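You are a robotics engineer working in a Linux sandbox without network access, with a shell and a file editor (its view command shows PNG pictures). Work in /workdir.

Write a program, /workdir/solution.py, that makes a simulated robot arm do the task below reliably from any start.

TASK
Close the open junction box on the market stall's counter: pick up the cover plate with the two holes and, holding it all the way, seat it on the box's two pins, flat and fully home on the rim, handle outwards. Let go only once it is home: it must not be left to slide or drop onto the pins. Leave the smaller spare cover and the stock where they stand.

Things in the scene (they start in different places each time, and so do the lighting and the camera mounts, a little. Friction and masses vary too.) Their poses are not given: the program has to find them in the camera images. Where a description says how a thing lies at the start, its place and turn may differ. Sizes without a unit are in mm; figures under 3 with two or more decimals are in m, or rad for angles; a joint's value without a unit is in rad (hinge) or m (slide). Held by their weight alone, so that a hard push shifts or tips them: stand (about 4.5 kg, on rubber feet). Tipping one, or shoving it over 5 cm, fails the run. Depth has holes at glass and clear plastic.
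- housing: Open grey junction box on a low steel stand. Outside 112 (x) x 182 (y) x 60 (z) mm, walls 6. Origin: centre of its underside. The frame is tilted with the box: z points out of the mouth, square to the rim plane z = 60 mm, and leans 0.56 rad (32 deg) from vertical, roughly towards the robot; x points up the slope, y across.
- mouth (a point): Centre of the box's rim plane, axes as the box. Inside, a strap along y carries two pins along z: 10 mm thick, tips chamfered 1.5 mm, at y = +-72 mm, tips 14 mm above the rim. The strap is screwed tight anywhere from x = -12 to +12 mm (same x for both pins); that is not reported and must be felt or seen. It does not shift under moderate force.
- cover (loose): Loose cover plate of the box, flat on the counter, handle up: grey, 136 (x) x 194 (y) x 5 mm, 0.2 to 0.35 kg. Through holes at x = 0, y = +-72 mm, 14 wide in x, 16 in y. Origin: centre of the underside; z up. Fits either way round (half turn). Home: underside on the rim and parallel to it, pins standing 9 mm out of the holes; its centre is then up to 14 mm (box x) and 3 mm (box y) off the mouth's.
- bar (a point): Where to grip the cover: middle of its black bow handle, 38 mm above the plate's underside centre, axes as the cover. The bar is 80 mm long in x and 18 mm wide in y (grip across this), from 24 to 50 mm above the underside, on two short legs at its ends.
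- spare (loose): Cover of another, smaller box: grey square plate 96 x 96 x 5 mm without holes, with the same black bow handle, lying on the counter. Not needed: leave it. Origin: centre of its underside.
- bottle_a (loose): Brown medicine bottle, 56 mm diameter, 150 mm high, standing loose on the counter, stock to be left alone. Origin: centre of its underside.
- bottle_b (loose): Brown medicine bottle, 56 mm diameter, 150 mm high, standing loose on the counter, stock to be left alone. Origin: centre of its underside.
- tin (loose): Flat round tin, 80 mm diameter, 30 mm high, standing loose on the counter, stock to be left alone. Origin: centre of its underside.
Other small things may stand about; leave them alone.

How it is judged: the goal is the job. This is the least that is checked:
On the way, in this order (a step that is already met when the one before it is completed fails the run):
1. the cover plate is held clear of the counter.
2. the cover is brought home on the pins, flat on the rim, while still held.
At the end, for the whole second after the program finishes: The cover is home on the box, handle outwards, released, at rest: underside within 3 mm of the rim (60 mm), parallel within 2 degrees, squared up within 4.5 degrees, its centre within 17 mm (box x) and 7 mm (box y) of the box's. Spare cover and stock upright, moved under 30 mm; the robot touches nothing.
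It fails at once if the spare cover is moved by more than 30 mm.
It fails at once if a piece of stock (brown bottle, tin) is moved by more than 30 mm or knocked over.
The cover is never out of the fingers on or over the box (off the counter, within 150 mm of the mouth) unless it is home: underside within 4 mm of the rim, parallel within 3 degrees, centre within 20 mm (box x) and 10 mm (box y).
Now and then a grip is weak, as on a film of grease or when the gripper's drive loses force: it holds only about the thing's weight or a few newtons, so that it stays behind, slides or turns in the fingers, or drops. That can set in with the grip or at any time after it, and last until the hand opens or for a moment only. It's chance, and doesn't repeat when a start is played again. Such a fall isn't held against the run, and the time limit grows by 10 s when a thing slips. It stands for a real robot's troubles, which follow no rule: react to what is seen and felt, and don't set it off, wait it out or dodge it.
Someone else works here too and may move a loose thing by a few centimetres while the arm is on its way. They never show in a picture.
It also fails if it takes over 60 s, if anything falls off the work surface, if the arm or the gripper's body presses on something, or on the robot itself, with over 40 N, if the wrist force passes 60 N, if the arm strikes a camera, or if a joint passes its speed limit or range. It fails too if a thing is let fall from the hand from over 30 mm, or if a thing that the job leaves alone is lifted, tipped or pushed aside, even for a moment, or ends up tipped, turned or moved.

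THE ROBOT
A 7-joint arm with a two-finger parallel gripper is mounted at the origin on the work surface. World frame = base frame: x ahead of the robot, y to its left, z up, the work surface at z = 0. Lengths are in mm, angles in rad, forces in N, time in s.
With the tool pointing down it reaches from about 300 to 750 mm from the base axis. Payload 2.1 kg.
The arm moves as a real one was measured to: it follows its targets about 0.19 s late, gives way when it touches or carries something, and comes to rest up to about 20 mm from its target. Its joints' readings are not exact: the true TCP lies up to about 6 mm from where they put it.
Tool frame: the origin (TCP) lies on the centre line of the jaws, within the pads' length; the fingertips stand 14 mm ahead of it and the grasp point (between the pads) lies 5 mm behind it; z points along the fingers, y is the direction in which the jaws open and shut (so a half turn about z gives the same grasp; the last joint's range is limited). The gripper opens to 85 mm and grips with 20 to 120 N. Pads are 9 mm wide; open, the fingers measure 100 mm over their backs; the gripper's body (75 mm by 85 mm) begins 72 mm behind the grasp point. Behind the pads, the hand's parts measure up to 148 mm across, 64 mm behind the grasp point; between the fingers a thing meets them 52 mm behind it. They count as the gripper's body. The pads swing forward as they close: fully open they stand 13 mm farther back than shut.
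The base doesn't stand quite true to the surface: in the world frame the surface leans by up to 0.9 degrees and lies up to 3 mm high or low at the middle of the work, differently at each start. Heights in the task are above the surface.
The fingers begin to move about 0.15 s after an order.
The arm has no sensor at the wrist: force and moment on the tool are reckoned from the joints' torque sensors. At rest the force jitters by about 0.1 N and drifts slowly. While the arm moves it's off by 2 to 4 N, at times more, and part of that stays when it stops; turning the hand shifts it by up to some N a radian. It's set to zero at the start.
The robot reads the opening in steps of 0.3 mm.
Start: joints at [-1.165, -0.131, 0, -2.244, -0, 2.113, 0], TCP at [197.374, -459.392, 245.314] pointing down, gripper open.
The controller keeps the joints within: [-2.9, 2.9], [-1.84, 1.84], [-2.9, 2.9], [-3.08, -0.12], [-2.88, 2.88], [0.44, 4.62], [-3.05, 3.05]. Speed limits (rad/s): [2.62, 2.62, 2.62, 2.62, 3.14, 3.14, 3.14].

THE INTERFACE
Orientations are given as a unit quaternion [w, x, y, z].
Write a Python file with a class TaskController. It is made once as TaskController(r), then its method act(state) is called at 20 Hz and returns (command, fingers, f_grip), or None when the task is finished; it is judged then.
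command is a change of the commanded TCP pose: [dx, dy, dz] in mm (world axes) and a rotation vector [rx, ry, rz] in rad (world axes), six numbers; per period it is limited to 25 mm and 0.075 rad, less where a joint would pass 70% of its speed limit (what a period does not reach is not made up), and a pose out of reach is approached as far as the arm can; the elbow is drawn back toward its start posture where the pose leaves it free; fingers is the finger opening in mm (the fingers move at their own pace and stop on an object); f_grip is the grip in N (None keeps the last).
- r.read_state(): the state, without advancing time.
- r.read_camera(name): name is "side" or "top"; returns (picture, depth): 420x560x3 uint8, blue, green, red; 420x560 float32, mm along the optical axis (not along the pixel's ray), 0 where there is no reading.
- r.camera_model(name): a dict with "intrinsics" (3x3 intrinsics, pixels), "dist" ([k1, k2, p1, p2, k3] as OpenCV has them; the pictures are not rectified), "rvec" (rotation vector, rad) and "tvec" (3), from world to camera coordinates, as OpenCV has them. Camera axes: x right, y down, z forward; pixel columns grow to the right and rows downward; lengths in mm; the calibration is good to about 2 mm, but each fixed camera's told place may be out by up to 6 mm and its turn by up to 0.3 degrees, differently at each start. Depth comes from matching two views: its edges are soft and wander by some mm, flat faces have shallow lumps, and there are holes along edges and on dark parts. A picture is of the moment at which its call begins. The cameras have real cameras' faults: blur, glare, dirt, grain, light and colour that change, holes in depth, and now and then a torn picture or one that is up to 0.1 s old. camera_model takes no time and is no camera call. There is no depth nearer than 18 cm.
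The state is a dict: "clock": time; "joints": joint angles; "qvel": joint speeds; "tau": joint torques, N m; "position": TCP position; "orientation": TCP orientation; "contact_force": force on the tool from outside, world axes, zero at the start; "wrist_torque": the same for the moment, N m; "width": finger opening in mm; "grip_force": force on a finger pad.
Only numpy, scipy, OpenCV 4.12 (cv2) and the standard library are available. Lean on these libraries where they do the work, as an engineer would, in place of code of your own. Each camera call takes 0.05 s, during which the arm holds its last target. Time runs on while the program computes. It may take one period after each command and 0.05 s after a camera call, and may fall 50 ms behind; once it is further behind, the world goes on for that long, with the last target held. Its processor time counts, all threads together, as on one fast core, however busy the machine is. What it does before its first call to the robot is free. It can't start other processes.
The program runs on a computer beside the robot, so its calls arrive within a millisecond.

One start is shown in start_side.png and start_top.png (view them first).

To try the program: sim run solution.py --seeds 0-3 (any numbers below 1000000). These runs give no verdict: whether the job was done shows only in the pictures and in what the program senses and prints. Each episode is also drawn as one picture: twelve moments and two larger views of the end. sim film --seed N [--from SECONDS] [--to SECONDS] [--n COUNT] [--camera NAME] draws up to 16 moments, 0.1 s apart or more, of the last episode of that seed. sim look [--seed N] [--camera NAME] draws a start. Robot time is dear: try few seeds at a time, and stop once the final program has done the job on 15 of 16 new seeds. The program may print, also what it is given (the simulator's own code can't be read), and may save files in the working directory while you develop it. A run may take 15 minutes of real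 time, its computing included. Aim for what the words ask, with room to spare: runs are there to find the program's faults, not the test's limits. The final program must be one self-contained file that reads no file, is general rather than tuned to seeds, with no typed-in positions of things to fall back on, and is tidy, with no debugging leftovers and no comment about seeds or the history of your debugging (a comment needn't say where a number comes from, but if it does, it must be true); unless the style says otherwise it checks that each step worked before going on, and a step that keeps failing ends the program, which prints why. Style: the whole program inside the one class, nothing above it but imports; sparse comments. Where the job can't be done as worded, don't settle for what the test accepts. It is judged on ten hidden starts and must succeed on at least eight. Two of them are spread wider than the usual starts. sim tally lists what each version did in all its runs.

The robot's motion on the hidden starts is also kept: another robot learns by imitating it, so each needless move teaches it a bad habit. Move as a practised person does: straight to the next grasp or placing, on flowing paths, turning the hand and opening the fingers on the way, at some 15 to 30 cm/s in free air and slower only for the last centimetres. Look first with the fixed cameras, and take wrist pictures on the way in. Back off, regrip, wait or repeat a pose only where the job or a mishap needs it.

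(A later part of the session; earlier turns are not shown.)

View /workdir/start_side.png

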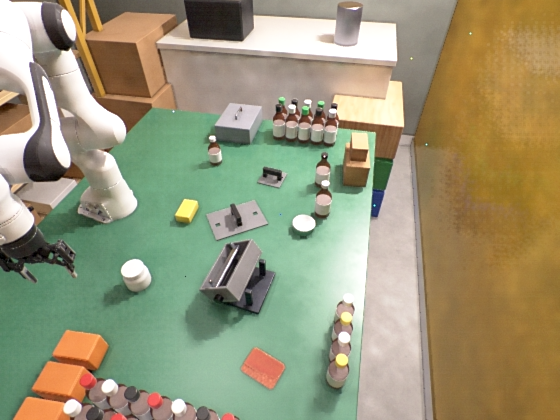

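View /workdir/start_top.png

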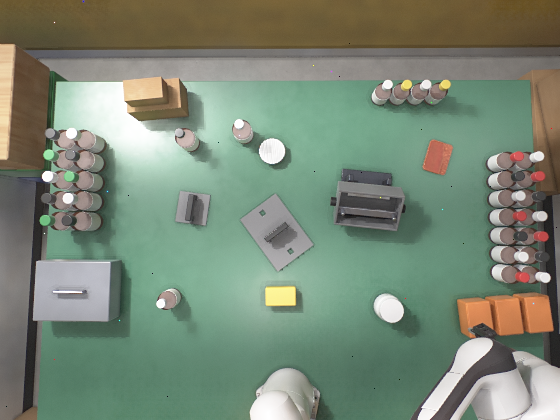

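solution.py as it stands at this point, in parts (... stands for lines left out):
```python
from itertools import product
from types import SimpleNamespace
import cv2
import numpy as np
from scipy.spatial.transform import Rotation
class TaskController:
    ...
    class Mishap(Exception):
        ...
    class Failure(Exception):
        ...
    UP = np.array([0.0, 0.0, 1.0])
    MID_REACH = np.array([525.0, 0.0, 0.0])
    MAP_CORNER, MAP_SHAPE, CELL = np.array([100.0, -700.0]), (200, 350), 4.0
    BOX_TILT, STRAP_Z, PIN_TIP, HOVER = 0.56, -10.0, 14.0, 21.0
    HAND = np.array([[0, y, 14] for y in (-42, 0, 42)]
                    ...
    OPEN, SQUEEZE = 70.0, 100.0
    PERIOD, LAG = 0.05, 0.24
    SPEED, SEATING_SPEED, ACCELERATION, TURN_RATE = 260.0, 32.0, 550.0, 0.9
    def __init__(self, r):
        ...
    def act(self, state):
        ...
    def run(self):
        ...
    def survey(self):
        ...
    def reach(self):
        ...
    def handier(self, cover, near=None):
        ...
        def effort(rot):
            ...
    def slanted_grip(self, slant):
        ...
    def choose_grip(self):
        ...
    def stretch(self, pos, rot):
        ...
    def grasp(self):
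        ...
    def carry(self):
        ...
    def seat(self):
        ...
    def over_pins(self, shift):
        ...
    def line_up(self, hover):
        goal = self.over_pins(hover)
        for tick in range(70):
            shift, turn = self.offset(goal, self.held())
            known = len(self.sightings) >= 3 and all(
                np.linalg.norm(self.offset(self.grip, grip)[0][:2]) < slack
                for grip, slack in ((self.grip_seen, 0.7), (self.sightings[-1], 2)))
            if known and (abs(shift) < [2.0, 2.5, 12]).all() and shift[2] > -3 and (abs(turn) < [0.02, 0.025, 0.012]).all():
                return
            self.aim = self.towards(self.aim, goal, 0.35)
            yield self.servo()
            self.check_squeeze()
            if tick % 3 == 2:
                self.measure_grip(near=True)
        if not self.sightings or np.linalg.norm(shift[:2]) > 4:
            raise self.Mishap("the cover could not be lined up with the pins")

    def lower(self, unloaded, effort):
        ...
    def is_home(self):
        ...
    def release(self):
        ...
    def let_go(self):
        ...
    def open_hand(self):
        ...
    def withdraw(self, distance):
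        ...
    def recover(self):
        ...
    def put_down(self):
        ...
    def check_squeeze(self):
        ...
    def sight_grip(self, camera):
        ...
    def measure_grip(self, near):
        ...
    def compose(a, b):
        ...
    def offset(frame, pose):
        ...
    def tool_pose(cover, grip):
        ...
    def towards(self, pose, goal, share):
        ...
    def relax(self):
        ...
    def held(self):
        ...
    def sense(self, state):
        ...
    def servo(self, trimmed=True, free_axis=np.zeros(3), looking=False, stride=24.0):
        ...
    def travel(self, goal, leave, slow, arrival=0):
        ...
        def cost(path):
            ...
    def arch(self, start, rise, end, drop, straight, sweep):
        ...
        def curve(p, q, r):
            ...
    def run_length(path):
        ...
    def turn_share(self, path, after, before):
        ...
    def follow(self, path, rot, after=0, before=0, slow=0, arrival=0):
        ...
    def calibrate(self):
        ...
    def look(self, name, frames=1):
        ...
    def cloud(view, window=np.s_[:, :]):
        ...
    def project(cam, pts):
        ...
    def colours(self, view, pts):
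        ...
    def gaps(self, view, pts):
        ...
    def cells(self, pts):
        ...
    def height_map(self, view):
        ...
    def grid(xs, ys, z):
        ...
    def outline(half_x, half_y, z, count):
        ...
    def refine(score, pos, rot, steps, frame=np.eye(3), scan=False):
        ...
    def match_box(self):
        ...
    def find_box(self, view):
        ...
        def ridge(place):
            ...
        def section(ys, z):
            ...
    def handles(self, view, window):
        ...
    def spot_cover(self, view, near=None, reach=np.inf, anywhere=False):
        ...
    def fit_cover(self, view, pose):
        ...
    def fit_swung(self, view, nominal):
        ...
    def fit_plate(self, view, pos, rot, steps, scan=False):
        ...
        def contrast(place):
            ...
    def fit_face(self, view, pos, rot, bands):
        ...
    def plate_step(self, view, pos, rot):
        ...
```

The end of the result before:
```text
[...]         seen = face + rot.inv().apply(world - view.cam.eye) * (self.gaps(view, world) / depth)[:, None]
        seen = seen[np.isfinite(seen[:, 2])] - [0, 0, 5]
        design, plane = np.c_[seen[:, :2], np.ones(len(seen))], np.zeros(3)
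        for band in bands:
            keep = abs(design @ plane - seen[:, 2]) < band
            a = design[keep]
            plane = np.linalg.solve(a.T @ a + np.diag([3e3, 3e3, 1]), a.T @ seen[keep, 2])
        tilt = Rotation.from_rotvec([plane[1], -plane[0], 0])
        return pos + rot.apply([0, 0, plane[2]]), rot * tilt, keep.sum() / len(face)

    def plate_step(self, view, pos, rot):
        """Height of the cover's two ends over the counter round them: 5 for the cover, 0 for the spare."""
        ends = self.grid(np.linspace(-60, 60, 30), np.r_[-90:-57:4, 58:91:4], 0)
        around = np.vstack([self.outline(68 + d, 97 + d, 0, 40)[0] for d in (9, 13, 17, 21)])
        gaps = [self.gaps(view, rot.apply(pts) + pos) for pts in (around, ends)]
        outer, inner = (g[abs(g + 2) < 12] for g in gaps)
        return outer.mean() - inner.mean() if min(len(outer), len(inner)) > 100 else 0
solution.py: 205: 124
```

```bash
cd /workdir && python3 - <<'E'
s=open('solution.py').read()
a="""            if known and (abs(shift) < [2.0, 2.5, 12]).all() and shift[2] > -3 and (abs(turn) < [0.02, 0.025, 0.012]).all():
                return
"""
b="""            over = (abs(shift) < [2.0, 2.5, 12]).all() and shift[2] > -3
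            if known and over and (abs(turn) < [0.02, 0.025, 0.012]).all():
                return
"""
assert a in s
open('solution.py','w').write(s.replace(a,b))
E
md5sum solution.py; sim run solution.py --seeds 200-207
```

```text
c01df721f7910cd3340167eac912d2ac  solution.py
seed 200: ran (11.21 s, 0.16 s of it while the program computed)
  peaks (forces smoothed over 0.04 s; joint_speed as a share of its limit): {'wrist_N': 9.99, 'joint_speed': 0.41}
  printed:
    The cover is home.
seed 201: ran (11.7 s, 0.15 s of it while the program computed)
  peaks (forces smoothed over 0.04 s; joint_speed as a share of its limit): {'wrist_N': 13.27, 'joint_speed': 0.42}
  printed:
    The cover is home.
seed 202: ran (12.76 s, 0.16 s of it while the program computed)
  peaks (forces smoothed over 0.04 s; joint_speed as a share of its limit): {'wrist_N': 13.59, 'joint_speed': 0.25}
  printed:
    The cover is home.
seed 203: ran (12.36 s, 0.16 s of it while the program computed)
  peaks (forces smoothed over 0.04 s; joint_speed as a share of its limit): {'wrist_N': 10.85, 'joint_speed': 0.27}; upsets: ['cover was moved 23 mm at 3.1 s']
  printed:
    The cover is home.
seed 204: ran (12.12 s, 0.12 s of it while the program computed)
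  peaks (forces smoothed over 0.04 s; joint_speed as a share of its limit): {'wrist_N': 11.58, 'joint_speed': 0.26}
  printed:
    The cover is home.
seed 205: ran (11.09 s, 0.14 s of it while the program computed)
  peaks (forces smoothed over 0.04 s; joint_speed as a share of its limit): {'wrist_N': 10.31, 'joint_speed': 0.34}; upsets: ['cover was moved 21 mm at 2.0 s']
  printed:
    The cover is home.
seed 206: ran (13.39 s, 0.14 s of it while the program computed)
  peaks (forces smoothed over 0.04 s; joint_speed as a share of its limit): {'wrist_N': 12.43, 'joint_speed': 0.32}; upsets: ['cover was moved 22 mm at 3.7 s']
  printed:
    The cover is home.
seed 207: ran (17.8 s, 0.15 s of it while the program computed)
  peaks (forces smoothed over 0.04 s; joint_speed as a share of its limit): {'wrist_N': 14.48, 'joint_speed': 0.49}; upsets: ['cover was moved 16 mm at 3.1 s']
  printed:
    5.9 s: the cover has slipped out of the fingers
    The cover is home.
seed 200 drawn, picture: /workdir/pics/film_77_200.png
seed 201 drawn, picture: /workdir/pics/film_77_201.png
seed 202 drawn, picture: /workdir/pics/film_77_202.png
seed 203 drawn, picture: /workdir/pics/film_77_203.png
seed 204 drawn, picture: /workdir/pics/film_77_204.png
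seed 205 drawn, picture: /workdir/pics/film_77_205.png
seed 206 drawn, picture: /workdir/pics/film_77_206.png
seed 207 drawn, picture: /workdir/pics/film_77_207.png
8 run
```

View /workdir/pics/film_77_207.png

View /workdir/pics/film_77_202.png

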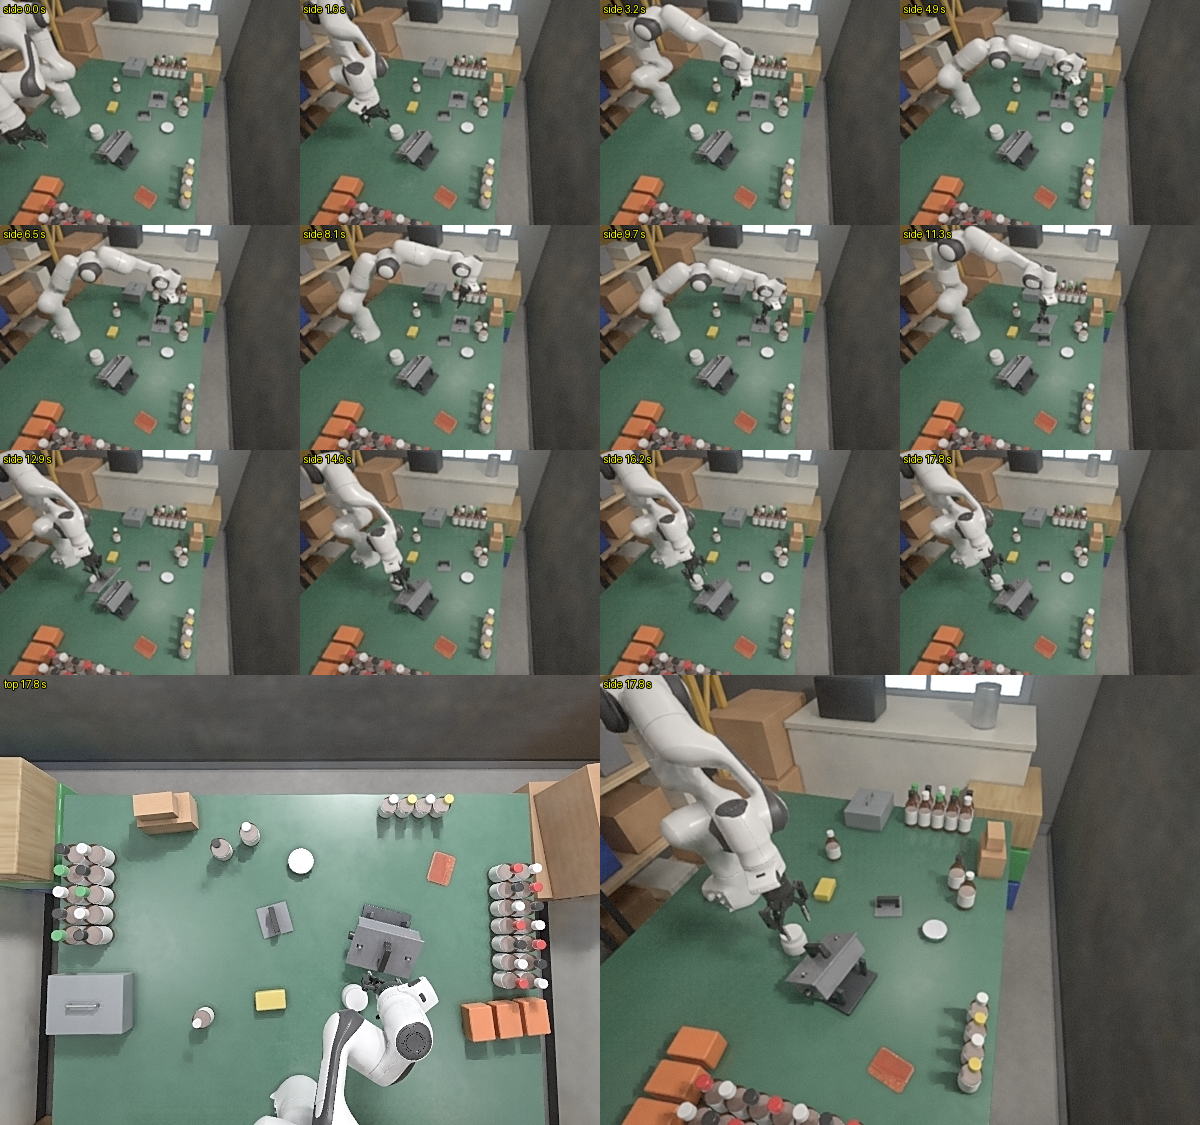

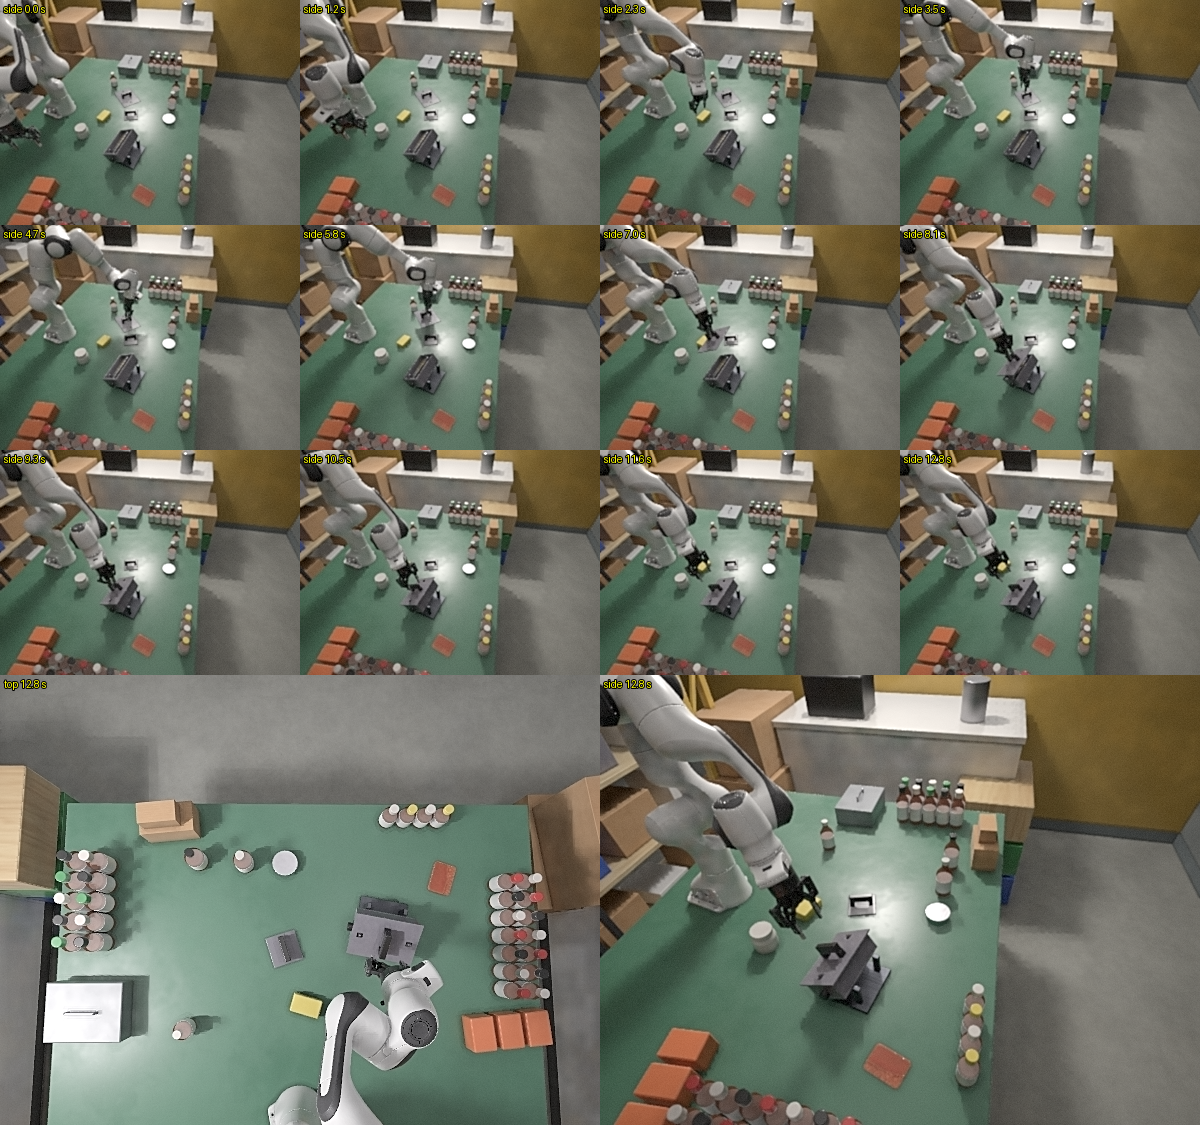

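```bash
cd /workdir && sim film --seed 207 --from 4.6 --to 6.4 --n 16 --camera side
```

```text
picture: /workdir/pics/part_2_207.png
```

View /workdir/pics/part_2_207.png

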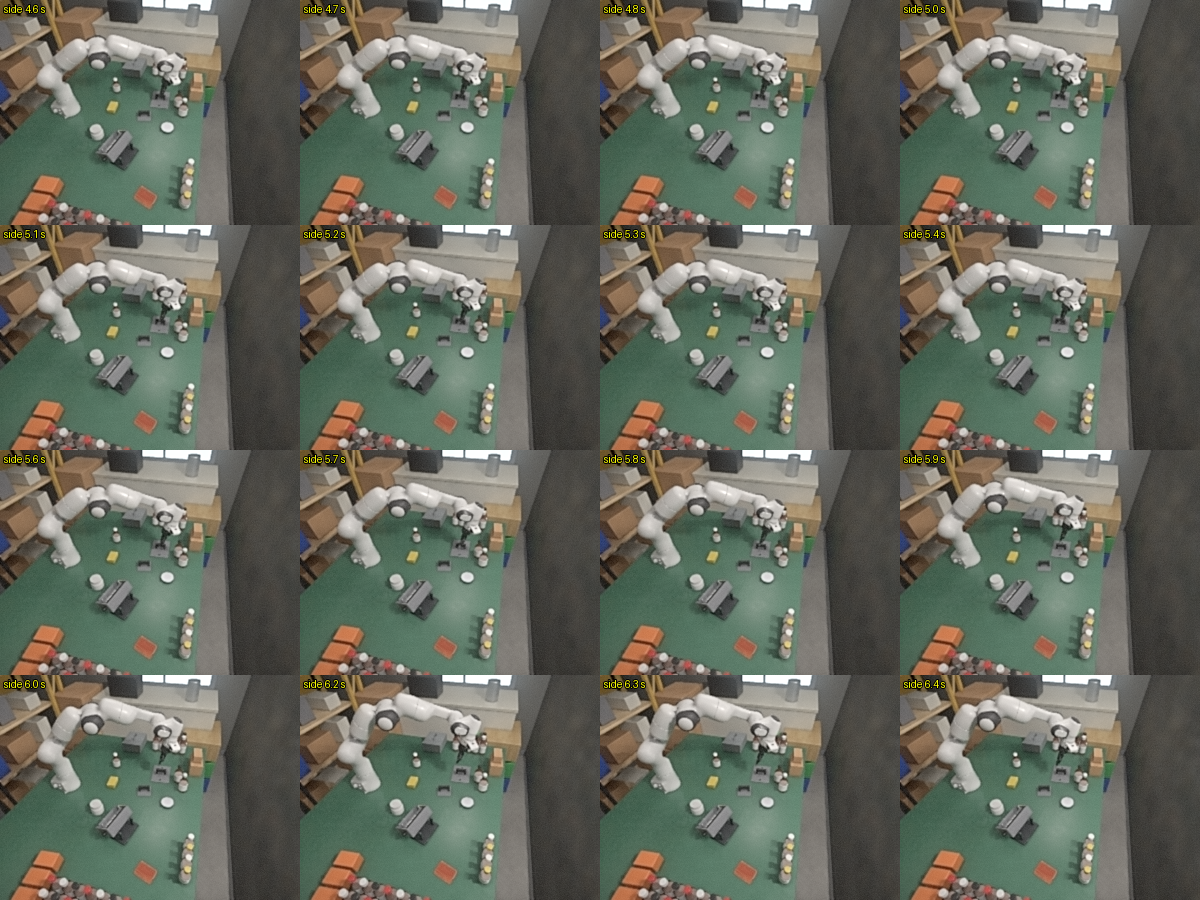

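```bash
cd /workdir && sim run solution.py --seeds 208-215; sim run solution.py --seeds 207
```

```text
seed 208: ran (13.05 s, 0.15 s of it while the program computed)
  peaks (forces smoothed over 0.04 s; joint_speed as a share of its limit): {'wrist_N': 12.86, 'joint_speed': 0.48}
  printed:
    The cover is home.
seed 209: ran (12.41 s, 0.16 s of it while the program computed)
  peaks (forces smoothed over 0.04 s; joint_speed as a share of its limit): {'wrist_N': 12.15, 'joint_speed': 0.25}
  printed:
    The cover is home.
seed 210: ran (16.86 s, 0.16 s of it while the program computed)
  peaks (forces smoothed over 0.04 s; joint_speed as a share of its limit): {'wrist_N': 13.95, 'joint_speed': 0.39}; upsets: ['cover was moved 23 mm at 3.0 s']
  printed:
    5.6 s: the cover has slipped out of the fingers
    The cover is home.
seed 211: ran (12.7 s, 0.15 s of it while the program computed)
  peaks (forces smoothed over 0.04 s; joint_speed as a share of its limit): {'wrist_N': 13.44, 'joint_speed': 0.29}; upsets: ['cover was moved 22 mm at 2.9 s']
  printed:
    The cover is home.
seed 212: ran (13.2 s, 0.15 s of it while the program computed)
  peaks (forces smoothed over 0.04 s; joint_speed as a share of its limit): {'wrist_N': 13.97, 'joint_speed': 0.4}
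  printed:
    The cover is home.
seed 213: ran (12.34 s, 0.14 s of it while the program computed)
  peaks (forces smoothed over 0.04 s; joint_speed as a share of its limit): {'wrist_N': 11.87, 'joint_speed': 0.48}
  printed:
    The cover is home.
seed 214: ran (12.39 s, 0.14 s of it while the program computed)
  peaks (forces smoothed over 0.04 s; joint_speed as a share of its limit): {'wrist_N': 15.13, 'joint_speed': 0.31}; upsets: ['cover was moved 24 mm at 3.0 s']
  printed:
    The cover is home.
seed 215: ran (12.29 s, 0.14 s of it while the program computed)
  peaks (forces smoothed over 0.04 s; joint_speed as a share of its limit): {'wrist_N': 12.9, 'joint_speed': 0.49}; upsets: ['cover was moved 25 mm at 2.4 s']
  printed:
    The cover is home.
seed 208 drawn, picture: /workdir/pics/film_85_208.png
seed 209 drawn, picture: /workdir/pics/film_85_209.png
seed 210 drawn, picture: /workdir/pics/film_85_210.png
seed 211 drawn, picture: /workdir/pics/film_85_211.png
seed 212 drawn, picture: /workdir/pics/film_85_212.png
seed 213 drawn, picture: /workdir/pics/film_85_213.png
seed 214 drawn, picture: /workdir/pics/film_85_214.png
seed 215 drawn, picture: /workdir/pics/film_85_215.png
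8 run
seed 207: ran (13.09 s, 0.14 s of it while the program computed)
  peaks (forces smoothed over 0.04 s; joint_speed as a share of its limit): {'wrist_N': 13.09, 'joint_speed': 0.48}; upsets: ['cover was moved 16 mm at 3.1 s']
  printed:
    The cover is home.
seed 207 drawn, picture: /workdir/pics/film_86_207.png
1 run
```

```bash
cd /workdir && python3 - <<'E'
import cv2,numpy as np
tops,sides=[],[]
for s in range(200,216):
    im=cv2.imread(f'pics/film_{77 if s<208 else 85}_{s}.png')
    t=cv2.resize(im[675+170:675+350,290:490],None,fx=1.9,fy=1.9,interpolation=cv2.INTER_CUBIC)
    d=cv2.resize(im[675+190:675+370,730:950],None,fx=1.8,fy=1.8,interpolation=cv2.INTER_CUBIC)
    for x in (t,d): cv2.putText(x,str(s),(4,20),0,0.7,(0,255,255),2)
    tops.append(t);sides.append(d)
for n,l in (('a',tops),('b',sides)):
    cv2.imwrite(n+'.png',np.vstack([np.hstack(l[i:i+4]) for i in range(0,16,4)]))
E
sim run solution.py --seeds 210; sim tally | tail -15
```

View /workdir/a.png

View /workdir/b.png

```text
seed 210: ran (12.45 s, 0.15 s of it while the program computed)
  peaks (forces smoothed over 0.04 s; joint_speed as a share of its limit): {'wrist_N': 12.06, 'joint_speed': 0.4}; upsets: ['cover was moved 23 mm at 3.0 s']
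  printed:
    The cover is home.
seed 210 drawn, picture: /workdir/pics/film_87_210.png
1 run
version 1, grab.py: 12 runs, on seeds 0-11; peak wrist force 0 N, highest fall 0 mm, largest shift of a thing to be left alone 0 mm
version 2, e1.py: 2 runs, on seeds 0-1; peak wrist force 23 N, highest fall 0 mm, largest shift of a thing to be left alone 0 mm
version 3, dev.py: 2 runs, on seeds 0-1; peak wrist force 19 N, highest fall 2 mm, largest shift of a thing to be left alone 0 mm
version 4, dev.py: 4 runs, on seeds 0-3; peak wrist force 48 N, highest fall 0 mm, largest shift of a thing to be left alone 0 mm
version 5, dev.py: 4 runs, on seeds 2-5; peak wrist force 17 N, highest fall 1 mm, largest shift of a thing to be left alone 0 mm
version 6, dev.py: 6 runs, on seeds 6-11; peak wrist force 16 N, highest fall 0 mm, largest shift of a thing to be left alone 0 mm
version 7, dev.py: 8 runs, on seeds 12-19; peak wrist force 16 N, highest fall 0 mm, largest shift of a thing to be left alone 0 mm
version 8, dev.py: 5 runs, on seeds 6-9,11; peak wrist force 15 N, highest fall 96 mm, largest shift of a thing to be left alone 0 mm
version 9, dev.py: 2 runs, on seeds 7-8; peak wrist force 12 N, highest fall 0 mm, largest shift of a thing to be left alone 0 mm
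version 10, grab.py: 24 runs, on seeds 100-123; peak wrist force 0 N, highest fall 0 mm, largest shift of a thing to be left alone 0 mm
version 11, solution.py as it stands: 18 runs, on seeds 200-215; peak wrist force 15 N, highest fall 0 mm, largest shift of a thing to be left alone 0 mm
```

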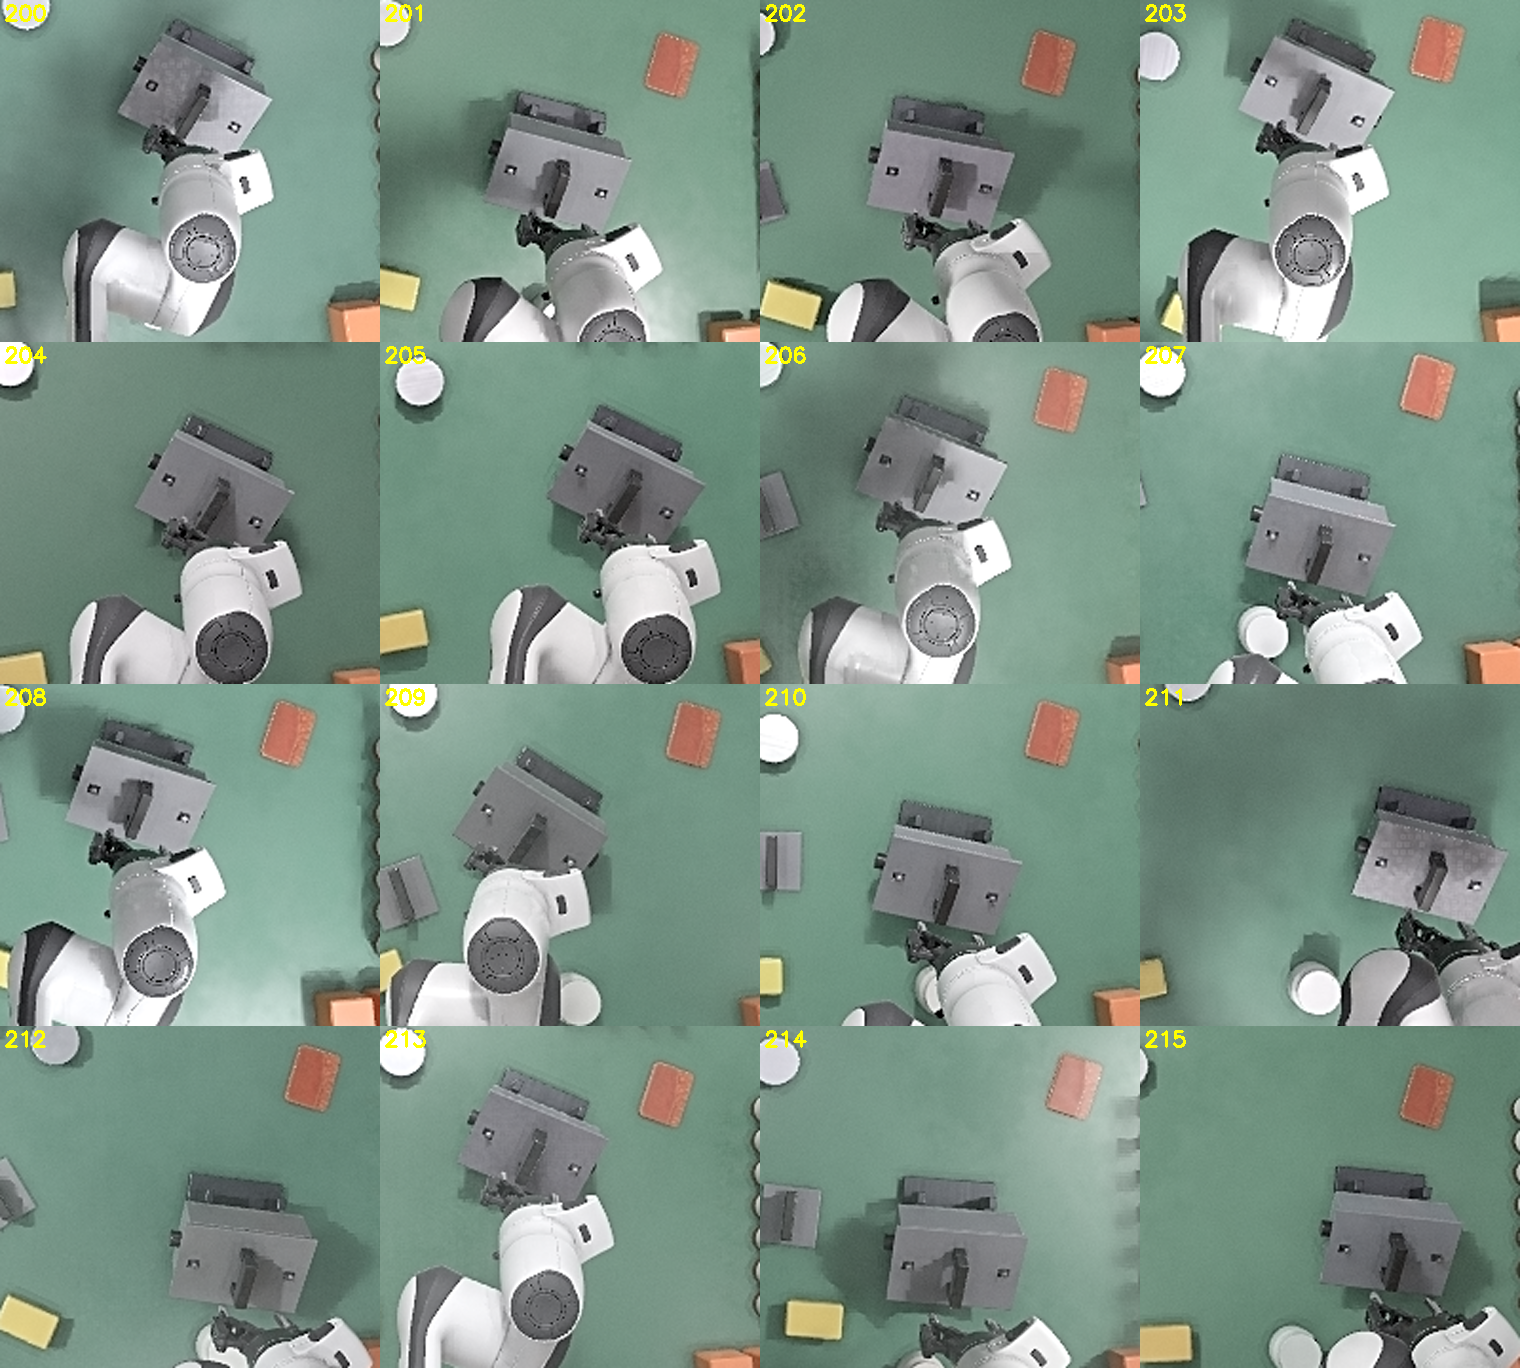

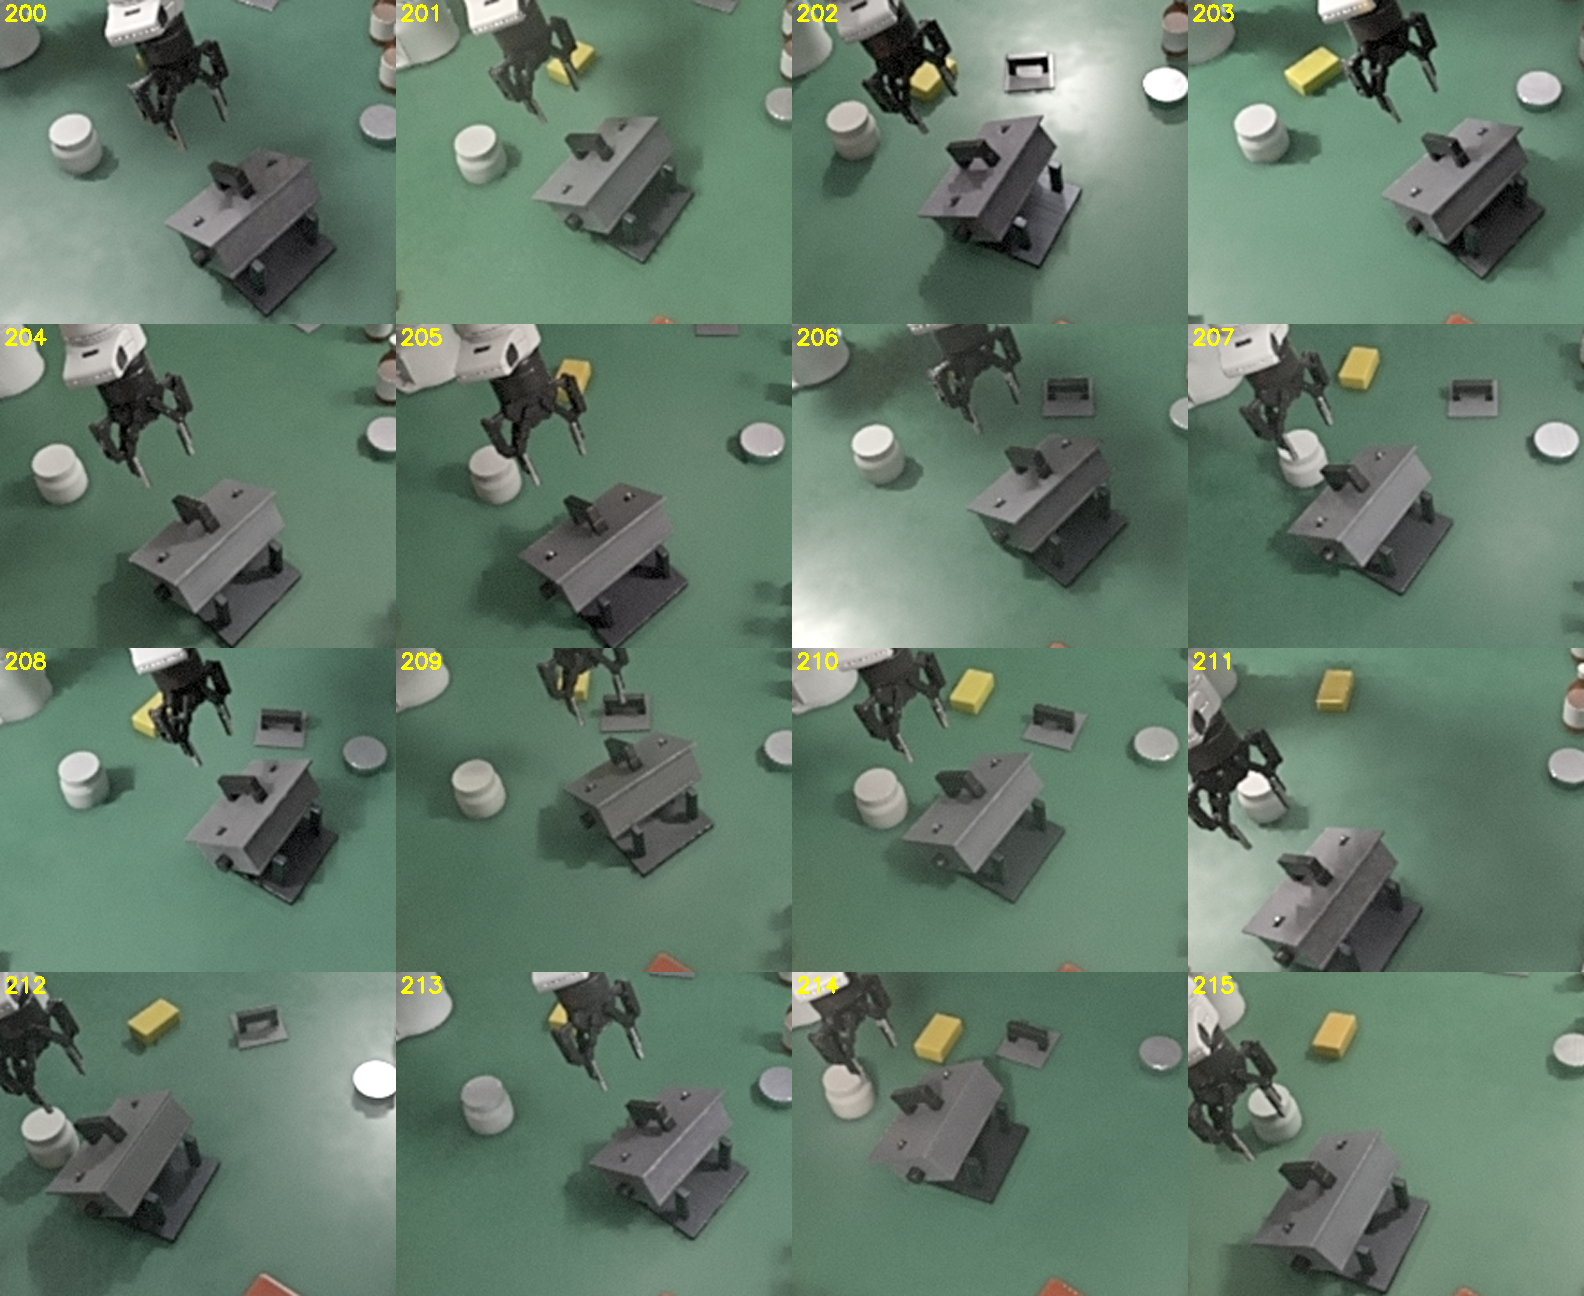

